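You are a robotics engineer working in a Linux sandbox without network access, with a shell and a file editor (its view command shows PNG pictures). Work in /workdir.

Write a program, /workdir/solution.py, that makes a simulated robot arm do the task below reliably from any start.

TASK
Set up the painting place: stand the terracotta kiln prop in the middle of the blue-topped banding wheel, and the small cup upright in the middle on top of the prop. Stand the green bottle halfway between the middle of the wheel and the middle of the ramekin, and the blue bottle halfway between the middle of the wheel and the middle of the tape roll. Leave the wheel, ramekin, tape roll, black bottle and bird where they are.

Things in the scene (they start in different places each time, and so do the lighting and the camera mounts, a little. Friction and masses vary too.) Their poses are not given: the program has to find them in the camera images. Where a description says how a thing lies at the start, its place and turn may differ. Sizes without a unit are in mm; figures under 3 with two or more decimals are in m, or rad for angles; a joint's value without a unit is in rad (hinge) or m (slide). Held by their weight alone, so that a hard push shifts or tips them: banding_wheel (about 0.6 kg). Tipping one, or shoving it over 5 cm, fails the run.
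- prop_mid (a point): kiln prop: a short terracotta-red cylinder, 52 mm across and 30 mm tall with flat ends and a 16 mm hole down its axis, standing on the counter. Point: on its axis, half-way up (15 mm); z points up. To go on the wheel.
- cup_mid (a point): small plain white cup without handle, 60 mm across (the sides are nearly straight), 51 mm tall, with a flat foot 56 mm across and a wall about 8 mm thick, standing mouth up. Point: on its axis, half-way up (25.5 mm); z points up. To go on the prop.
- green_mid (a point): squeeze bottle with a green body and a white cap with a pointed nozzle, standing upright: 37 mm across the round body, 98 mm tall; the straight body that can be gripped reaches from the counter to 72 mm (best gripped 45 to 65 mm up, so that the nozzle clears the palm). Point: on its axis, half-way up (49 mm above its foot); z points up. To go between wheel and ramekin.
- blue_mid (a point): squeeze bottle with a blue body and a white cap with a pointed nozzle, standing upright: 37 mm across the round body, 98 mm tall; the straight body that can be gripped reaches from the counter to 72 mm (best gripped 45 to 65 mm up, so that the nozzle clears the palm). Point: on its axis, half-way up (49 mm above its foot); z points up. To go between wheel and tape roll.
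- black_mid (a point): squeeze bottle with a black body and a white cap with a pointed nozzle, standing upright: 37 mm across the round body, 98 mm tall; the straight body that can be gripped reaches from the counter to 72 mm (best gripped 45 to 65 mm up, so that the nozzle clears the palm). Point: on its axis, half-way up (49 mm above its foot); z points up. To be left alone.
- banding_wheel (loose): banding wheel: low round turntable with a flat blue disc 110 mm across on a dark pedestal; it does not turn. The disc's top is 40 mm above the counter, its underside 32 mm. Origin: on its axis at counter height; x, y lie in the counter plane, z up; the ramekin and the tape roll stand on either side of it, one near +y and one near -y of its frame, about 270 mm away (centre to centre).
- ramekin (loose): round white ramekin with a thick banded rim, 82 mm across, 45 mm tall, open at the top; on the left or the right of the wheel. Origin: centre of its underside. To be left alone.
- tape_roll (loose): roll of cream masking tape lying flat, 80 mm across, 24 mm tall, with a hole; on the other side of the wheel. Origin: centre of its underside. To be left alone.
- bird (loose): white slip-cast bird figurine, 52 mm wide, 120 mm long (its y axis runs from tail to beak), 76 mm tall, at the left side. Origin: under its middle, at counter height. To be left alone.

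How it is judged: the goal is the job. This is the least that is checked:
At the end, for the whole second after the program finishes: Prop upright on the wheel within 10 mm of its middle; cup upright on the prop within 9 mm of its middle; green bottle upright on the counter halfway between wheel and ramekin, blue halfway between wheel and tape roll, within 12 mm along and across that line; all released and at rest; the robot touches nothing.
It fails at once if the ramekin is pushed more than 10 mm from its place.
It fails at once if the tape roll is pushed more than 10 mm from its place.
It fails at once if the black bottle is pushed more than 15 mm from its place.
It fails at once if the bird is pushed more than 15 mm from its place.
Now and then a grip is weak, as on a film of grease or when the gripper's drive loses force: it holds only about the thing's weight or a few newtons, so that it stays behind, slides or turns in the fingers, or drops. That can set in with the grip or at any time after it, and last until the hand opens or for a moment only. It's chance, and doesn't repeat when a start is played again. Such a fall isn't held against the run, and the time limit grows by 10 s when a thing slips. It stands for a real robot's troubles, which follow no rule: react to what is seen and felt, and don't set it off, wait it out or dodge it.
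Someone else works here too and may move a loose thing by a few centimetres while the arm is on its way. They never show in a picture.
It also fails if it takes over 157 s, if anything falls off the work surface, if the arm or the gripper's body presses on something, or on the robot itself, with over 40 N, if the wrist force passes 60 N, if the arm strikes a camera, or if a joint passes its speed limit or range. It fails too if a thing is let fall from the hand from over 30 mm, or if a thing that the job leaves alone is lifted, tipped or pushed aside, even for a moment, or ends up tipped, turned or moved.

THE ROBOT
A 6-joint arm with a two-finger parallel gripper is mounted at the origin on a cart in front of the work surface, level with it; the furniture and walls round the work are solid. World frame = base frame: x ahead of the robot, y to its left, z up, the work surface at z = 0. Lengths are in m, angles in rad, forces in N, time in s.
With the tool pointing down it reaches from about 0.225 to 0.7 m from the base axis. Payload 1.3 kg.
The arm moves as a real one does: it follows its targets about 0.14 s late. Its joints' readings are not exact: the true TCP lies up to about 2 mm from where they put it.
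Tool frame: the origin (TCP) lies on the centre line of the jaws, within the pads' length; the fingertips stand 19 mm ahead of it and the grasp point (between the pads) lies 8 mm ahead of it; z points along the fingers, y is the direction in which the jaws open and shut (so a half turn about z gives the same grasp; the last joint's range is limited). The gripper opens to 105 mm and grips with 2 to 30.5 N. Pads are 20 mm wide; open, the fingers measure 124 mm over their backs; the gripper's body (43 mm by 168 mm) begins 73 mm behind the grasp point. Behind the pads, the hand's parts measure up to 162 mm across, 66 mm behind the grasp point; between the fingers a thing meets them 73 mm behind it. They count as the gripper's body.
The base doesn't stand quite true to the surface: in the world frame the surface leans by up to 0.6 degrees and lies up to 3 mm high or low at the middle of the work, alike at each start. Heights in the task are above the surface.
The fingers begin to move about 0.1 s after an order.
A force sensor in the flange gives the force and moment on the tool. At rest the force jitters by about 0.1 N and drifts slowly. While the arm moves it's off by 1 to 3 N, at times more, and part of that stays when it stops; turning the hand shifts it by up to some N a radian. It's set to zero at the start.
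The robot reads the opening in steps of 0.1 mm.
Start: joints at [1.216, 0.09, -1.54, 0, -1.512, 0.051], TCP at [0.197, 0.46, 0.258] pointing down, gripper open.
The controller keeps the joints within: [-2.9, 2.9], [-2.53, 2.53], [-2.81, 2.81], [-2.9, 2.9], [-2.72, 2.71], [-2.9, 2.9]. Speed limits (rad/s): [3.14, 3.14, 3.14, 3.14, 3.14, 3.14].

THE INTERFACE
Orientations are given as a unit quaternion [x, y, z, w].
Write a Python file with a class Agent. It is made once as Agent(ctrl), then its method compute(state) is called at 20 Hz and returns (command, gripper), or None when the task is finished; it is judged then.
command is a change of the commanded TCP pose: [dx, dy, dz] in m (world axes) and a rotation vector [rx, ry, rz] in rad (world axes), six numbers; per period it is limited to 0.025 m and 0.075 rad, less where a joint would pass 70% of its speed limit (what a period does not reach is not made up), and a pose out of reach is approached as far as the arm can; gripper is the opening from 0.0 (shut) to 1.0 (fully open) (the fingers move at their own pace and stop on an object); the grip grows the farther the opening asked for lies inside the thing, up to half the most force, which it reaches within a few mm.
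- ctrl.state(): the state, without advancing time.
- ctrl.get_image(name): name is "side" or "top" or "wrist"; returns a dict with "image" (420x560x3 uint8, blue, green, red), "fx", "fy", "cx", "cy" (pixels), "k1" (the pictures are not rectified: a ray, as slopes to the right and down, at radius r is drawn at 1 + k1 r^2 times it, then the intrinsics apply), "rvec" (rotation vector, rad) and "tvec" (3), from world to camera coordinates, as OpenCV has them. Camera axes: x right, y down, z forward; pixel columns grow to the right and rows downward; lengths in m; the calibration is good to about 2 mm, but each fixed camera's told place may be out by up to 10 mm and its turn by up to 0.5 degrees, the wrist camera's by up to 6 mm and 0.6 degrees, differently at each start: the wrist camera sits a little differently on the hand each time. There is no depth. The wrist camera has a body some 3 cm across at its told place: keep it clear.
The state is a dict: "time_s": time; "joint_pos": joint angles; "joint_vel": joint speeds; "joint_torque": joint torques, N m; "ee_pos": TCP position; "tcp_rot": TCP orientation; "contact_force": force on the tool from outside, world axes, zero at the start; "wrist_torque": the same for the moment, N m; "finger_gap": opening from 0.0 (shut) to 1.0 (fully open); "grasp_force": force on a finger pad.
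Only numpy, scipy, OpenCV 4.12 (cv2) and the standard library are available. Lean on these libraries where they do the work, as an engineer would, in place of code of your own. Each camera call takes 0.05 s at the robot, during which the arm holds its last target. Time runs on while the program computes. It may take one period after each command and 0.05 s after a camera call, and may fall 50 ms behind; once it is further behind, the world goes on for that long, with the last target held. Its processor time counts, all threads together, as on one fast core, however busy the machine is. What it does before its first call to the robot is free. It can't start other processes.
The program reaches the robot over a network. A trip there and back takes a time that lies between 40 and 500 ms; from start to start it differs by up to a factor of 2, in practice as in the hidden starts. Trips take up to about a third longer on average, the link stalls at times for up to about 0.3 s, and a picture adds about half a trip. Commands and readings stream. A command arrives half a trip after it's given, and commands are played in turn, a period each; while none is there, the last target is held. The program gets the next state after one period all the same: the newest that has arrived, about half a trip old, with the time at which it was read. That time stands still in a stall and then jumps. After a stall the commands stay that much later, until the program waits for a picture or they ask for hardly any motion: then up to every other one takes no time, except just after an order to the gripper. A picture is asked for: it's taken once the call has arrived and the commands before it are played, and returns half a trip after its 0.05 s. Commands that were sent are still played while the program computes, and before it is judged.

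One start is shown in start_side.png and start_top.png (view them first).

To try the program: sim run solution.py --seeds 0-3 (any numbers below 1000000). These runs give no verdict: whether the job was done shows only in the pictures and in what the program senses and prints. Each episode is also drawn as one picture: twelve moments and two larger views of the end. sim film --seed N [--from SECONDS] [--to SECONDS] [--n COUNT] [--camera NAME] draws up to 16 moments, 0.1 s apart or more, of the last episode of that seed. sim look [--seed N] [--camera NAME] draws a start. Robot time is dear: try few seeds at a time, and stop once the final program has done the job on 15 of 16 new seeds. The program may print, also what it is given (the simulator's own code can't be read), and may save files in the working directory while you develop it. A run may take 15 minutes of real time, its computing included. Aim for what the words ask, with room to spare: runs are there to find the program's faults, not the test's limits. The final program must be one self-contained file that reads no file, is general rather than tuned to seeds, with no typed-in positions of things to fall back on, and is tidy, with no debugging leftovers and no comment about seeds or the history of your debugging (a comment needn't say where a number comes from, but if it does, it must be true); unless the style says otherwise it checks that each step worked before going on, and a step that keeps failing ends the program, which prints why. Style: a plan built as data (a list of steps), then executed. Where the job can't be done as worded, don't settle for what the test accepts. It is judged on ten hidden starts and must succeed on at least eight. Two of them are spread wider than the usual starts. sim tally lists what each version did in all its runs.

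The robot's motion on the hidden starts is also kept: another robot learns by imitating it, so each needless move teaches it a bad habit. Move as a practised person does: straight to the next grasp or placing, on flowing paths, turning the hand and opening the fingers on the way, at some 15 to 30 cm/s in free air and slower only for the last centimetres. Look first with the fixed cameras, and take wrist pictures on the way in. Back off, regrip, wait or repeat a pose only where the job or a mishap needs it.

View /workdir/start_side.png

View /workdir/start_top.png

```bash
cd /workdir; ls -la; sim --help; sim run --help; sim look --help; sim film --help; nproc; python3 -V
```

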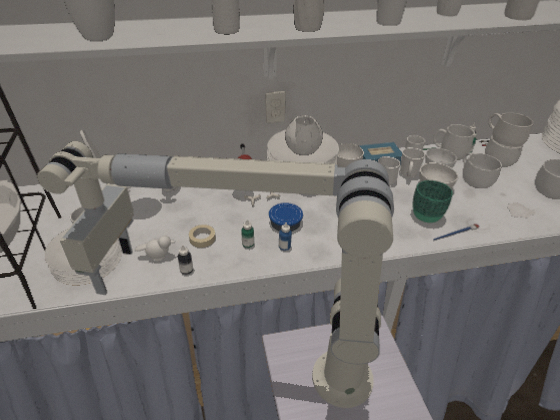

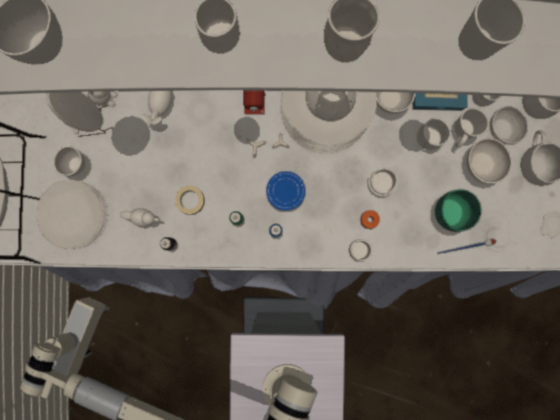

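```text
total 636
drwxr-xr-x  3 agent agent   4096 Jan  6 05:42 .
drwxr-xr-x 23 root  root    4096 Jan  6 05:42 ..
drwxr-xr-x  2 agent agent   4096 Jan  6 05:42 pics
-rw-r--r--  1 agent agent 345154 Jan  1  1970 start_side.png
-rw-r--r--  1 agent agent 287343 Jan  1  1970 start_top.png
usage: sim [-h] {run,look,film,tally} ...

positional arguments:
  {run,look,film,tally}

options:
  -h, --help            show this help message and exit
usage: sim run [-h] [--seeds SEEDS] [--film] program

positional arguments:
  program

options:
  -h, --help     show this help message and exit
  --seeds SEEDS
  --film
usage: sim look [-h] [--seed SEED] [--camera CAMERA]

options:
  -h, --help       show this help message and exit
  --seed SEED
  --camera CAMERA
usage: sim film [-h] [--seed SEED] [--from START] [--to STOP] [--n N]
                [--camera CAMERA]

options:
  -h, --help       show this help message and exit
  --seed SEED
  --from START
  --to STOP
  --n N
  --camera CAMERA
4
Python 3.13.15
```

```bash
cd /workdir; for s in 1 2 3; do sim look --seed $s; done; sim look --seed 1 --camera wrist; ls -la pics; python3 -c "import cv2,scipy,numpy;print(cv2.__version__,scipy.__version__,numpy.__version__)"; python3 -c "import matplotlib"; sim tally
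```

```text
picture: /workdir/pics/look_1.png
picture: /workdir/pics/look_2.png
picture: /workdir/pics/look_3.png
picture: /workdir/pics/look_4.png
total 1332
drwxr-xr-x 2 agent agent   4096 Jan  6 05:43 .
drwxr-xr-x 3 agent agent   4096 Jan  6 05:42 ..
-rw-r--r-- 1 agent agent 352366 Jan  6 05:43 look_1.png
-rw-r--r-- 1 agent agent 357046 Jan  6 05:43 look_2.png
-rw-r--r-- 1 agent agent 353339 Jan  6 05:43 look_3.png
-rw-r--r-- 1 agent agent 281189 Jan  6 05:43 look_4.png
4.12.0 1.16.1 2.3.5
no runs yet
Traceback (most recent call last):
  File "<string>", line 1, in <module>
    import matplotlib
ModuleNotFoundError: No module named 'matplotlib'
```

View /workdir/pics/look_1.png

View /workdir/pics/look_4.png

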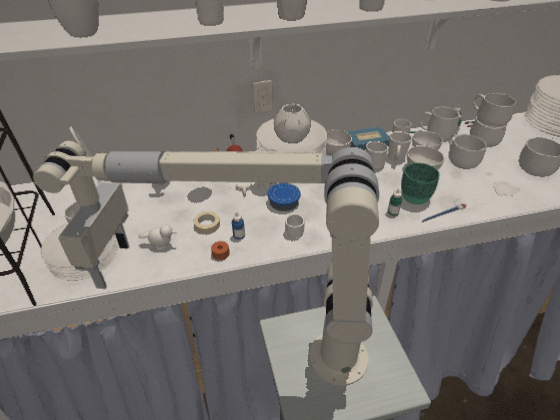

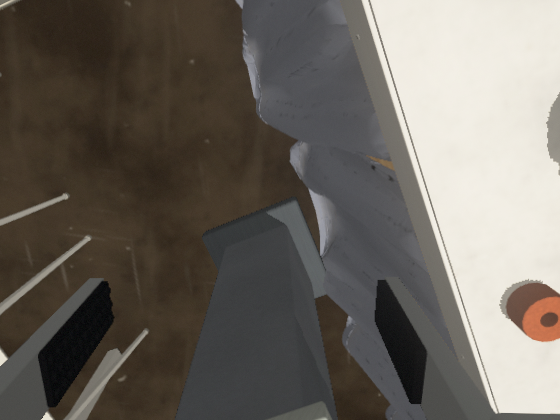

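```bash
cd /workdir; mkdir -p dev data; cat > dev/probe.py <<'E'
import pickle, numpy as np, time, os
class Agent:
    def __init__(s, ctrl):
        s.c=ctrl; s.n=0
    def compute(s, st):
        d={'st':st}
        for n in ('top','side','wrist'):
            d[n]=s.c.get_image(n); print(n,{k:v for k,v in d[n].items() if k!='image'}, s.c.state()['time_s'])
        print(st)
        i=len([f for f in os.listdir('/workdir/data') if f.startswith('p')])
        pickle.dump(d,open('/workdir/data/p%d_%d.pkl'%(i,int(d['top']['image'].sum())%1000),'wb'))
        return None
E
sim run dev/probe.py --seeds 0-1; ls data
for s in $(seq 2 17); do sim look --seed $s --camera top; done
```

```text
seed 0: ran (2.15 s)
  peaks (forces smoothed over 0.04 s; joint_speed as a share of its limit): {'wrist_N': 0.02, 'joint_speed': 0.0}
  printed:
    top {'fx': 514.8298951437457, 'fy': 514.8298951437457, 'cx': 271.2992940453877, 'cy': 212.6126556991221, 'k1': -0.14666907185316552, 'rvec': array([ 2.19541636, -2.19563526,  0.06018492]), 'tvec': array([0.06516339, 0.50727051, 1.42564764])} 0.2083
    side {'fx': 431.615028179372, 'fy': 431.615028179372, 'cx': 276.45402994268414, 'cy': 213.02822534937707, 'k1': 0.016954608509087993, 'rvec': array([ 1.50922432, -1.92895932,  0.88223879]), 'tvec': array([0.14895222, 0.33636158, 1.00723127])} 0.4917
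    wrist {'fx': 400.91497063897697, 'fy': 400.91497063897697, 'cx': 273.5809522265279, 'cy': 210.08346423464153, 'k1': 0.03837960371327261, 'rvec': array([-2.77848592,  0.56995093,  0.08797434]), 'tvec': array([-0.00718178,  0.43594569,  0.5419816 ])} 0.775
    {'time_s': 0.0, 'joint_pos': array([ 1.21648242e+00,  9.09316458e-02, -1.53977912e+00,  1.23903203e-04,
           -1.51150116e+00,  5.04476826e-02]), 'joint_vel': array([ 0.00106995, -0.00061365, -0.00152963, -0.00126982, -0.001449  ,
           -0.0002652 ]), 'joint_torque': array([-1.26027327e-02, -1.16879086e+01,  1.01840934e+01, -3.57710051e-01,
           -2.55152140e-03,  1.02709822e-02]), 'ee_pos': array([0.19688383, 0.45960097, 0.25719353]), 'tcp_rot': array([ 8.34807244e-01,  5.50542246e-01, -2.86166171e-04,  1.33442218e-04]), 'contact_force': array([0., 0., 0.]), 'wrist_torque': array([-6.39075178e-05, -8.99199192e-04,  5.43934943e-04]), 'grasp_force': 0.0, 'finger_gap': 0.9996954121454407}
seed 1: ran (2.06 s)
  peaks (forces smoothed over 0.04 s; joint_speed as a share of its limit): {'wrist_N': 0.02, 'joint_speed': 0.0}
  printed:
    top {'fx': 514.8298951437457, 'fy': 514.8298951437457, 'cx': 271.2992940453877, 'cy': 212.6126556991221, 'k1': -0.14666907185316552, 'rvec': array([ 2.18702762, -2.2292068 ,  0.03741441]), 'tvec': array([0.06163403, 0.46792449, 1.42954101])} 0.1917
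    side {'fx': 431.615028179372, 'fy': 431.615028179372, 'cx': 276.45402994268414, 'cy': 213.02822534937707, 'k1': 0.016954608509087993, 'rvec': array([ 1.5210312 , -1.95821477,  0.87739029]), 'tvec': array([0.14051444, 0.34001708, 1.02113918])} 0.4417
    wrist {'fx': 400.91497063897697, 'fy': 400.91497063897697, 'cx': 273.5809522265279, 'cy': 210.08346423464153, 'k1': 0.03837960371327261, 'rvec': array([-2.77848547,  0.5699512 ,  0.08797426]), 'tvec': array([-0.00718315,  0.43594374,  0.54198773])} 0.6917
    {'time_s': 0.0, 'joint_pos': array([ 1.21650673e+00,  9.09539224e-02, -1.53981302e+00,  9.97077742e-05,
           -1.51149429e+00,  5.05119772e-02]), 'joint_vel': array([-0.00049698,  0.00049092, -0.00119544, -0.00042107,  0.00291127,
            0.0017119 ]), 'joint_torque': array([-7.03828883e-03, -1.17215567e+01,  1.01967934e+01, -3.53899358e-01,
            2.58036459e-02,  2.39023477e-02]), 'ee_pos': array([0.19687613, 0.45959666, 0.25716734]), 'tcp_rot': array([ 8.34817850e-01,  5.50526152e-01, -2.98881758e-04,  1.57782750e-04]), 'contact_force': array([0., 0., 0.]), 'wrist_torque': array([0.01042223, 0.00694775, 0.00392721]), 'grasp_force': 0.0, 'finger_gap': 0.9996954121454407}
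2 run
p0_740.pkl
p1_495.pkl
picture: /workdir/pics/look_5.png
picture: /workdir/pics/look_6.png
picture: /workdir/pics/look_7.png
picture: /workdir/pics/look_8.png
picture: /workdir/pics/look_9.png
picture: /workdir/pics/look_10.png
picture: /workdir/pics/look_11.png
picture: /workdir/pics/look_12.png
picture: /workdir/pics/look_13.png
picture: /workdir/pics/look_14.png
picture: /workdir/pics/look_15.png
picture: /workdir/pics/look_16.png
picture: /workdir/pics/look_17.png
picture: /workdir/pics/look_18.png
picture: /workdir/pics/look_19.png
picture: /workdir/pics/look_20.png
```

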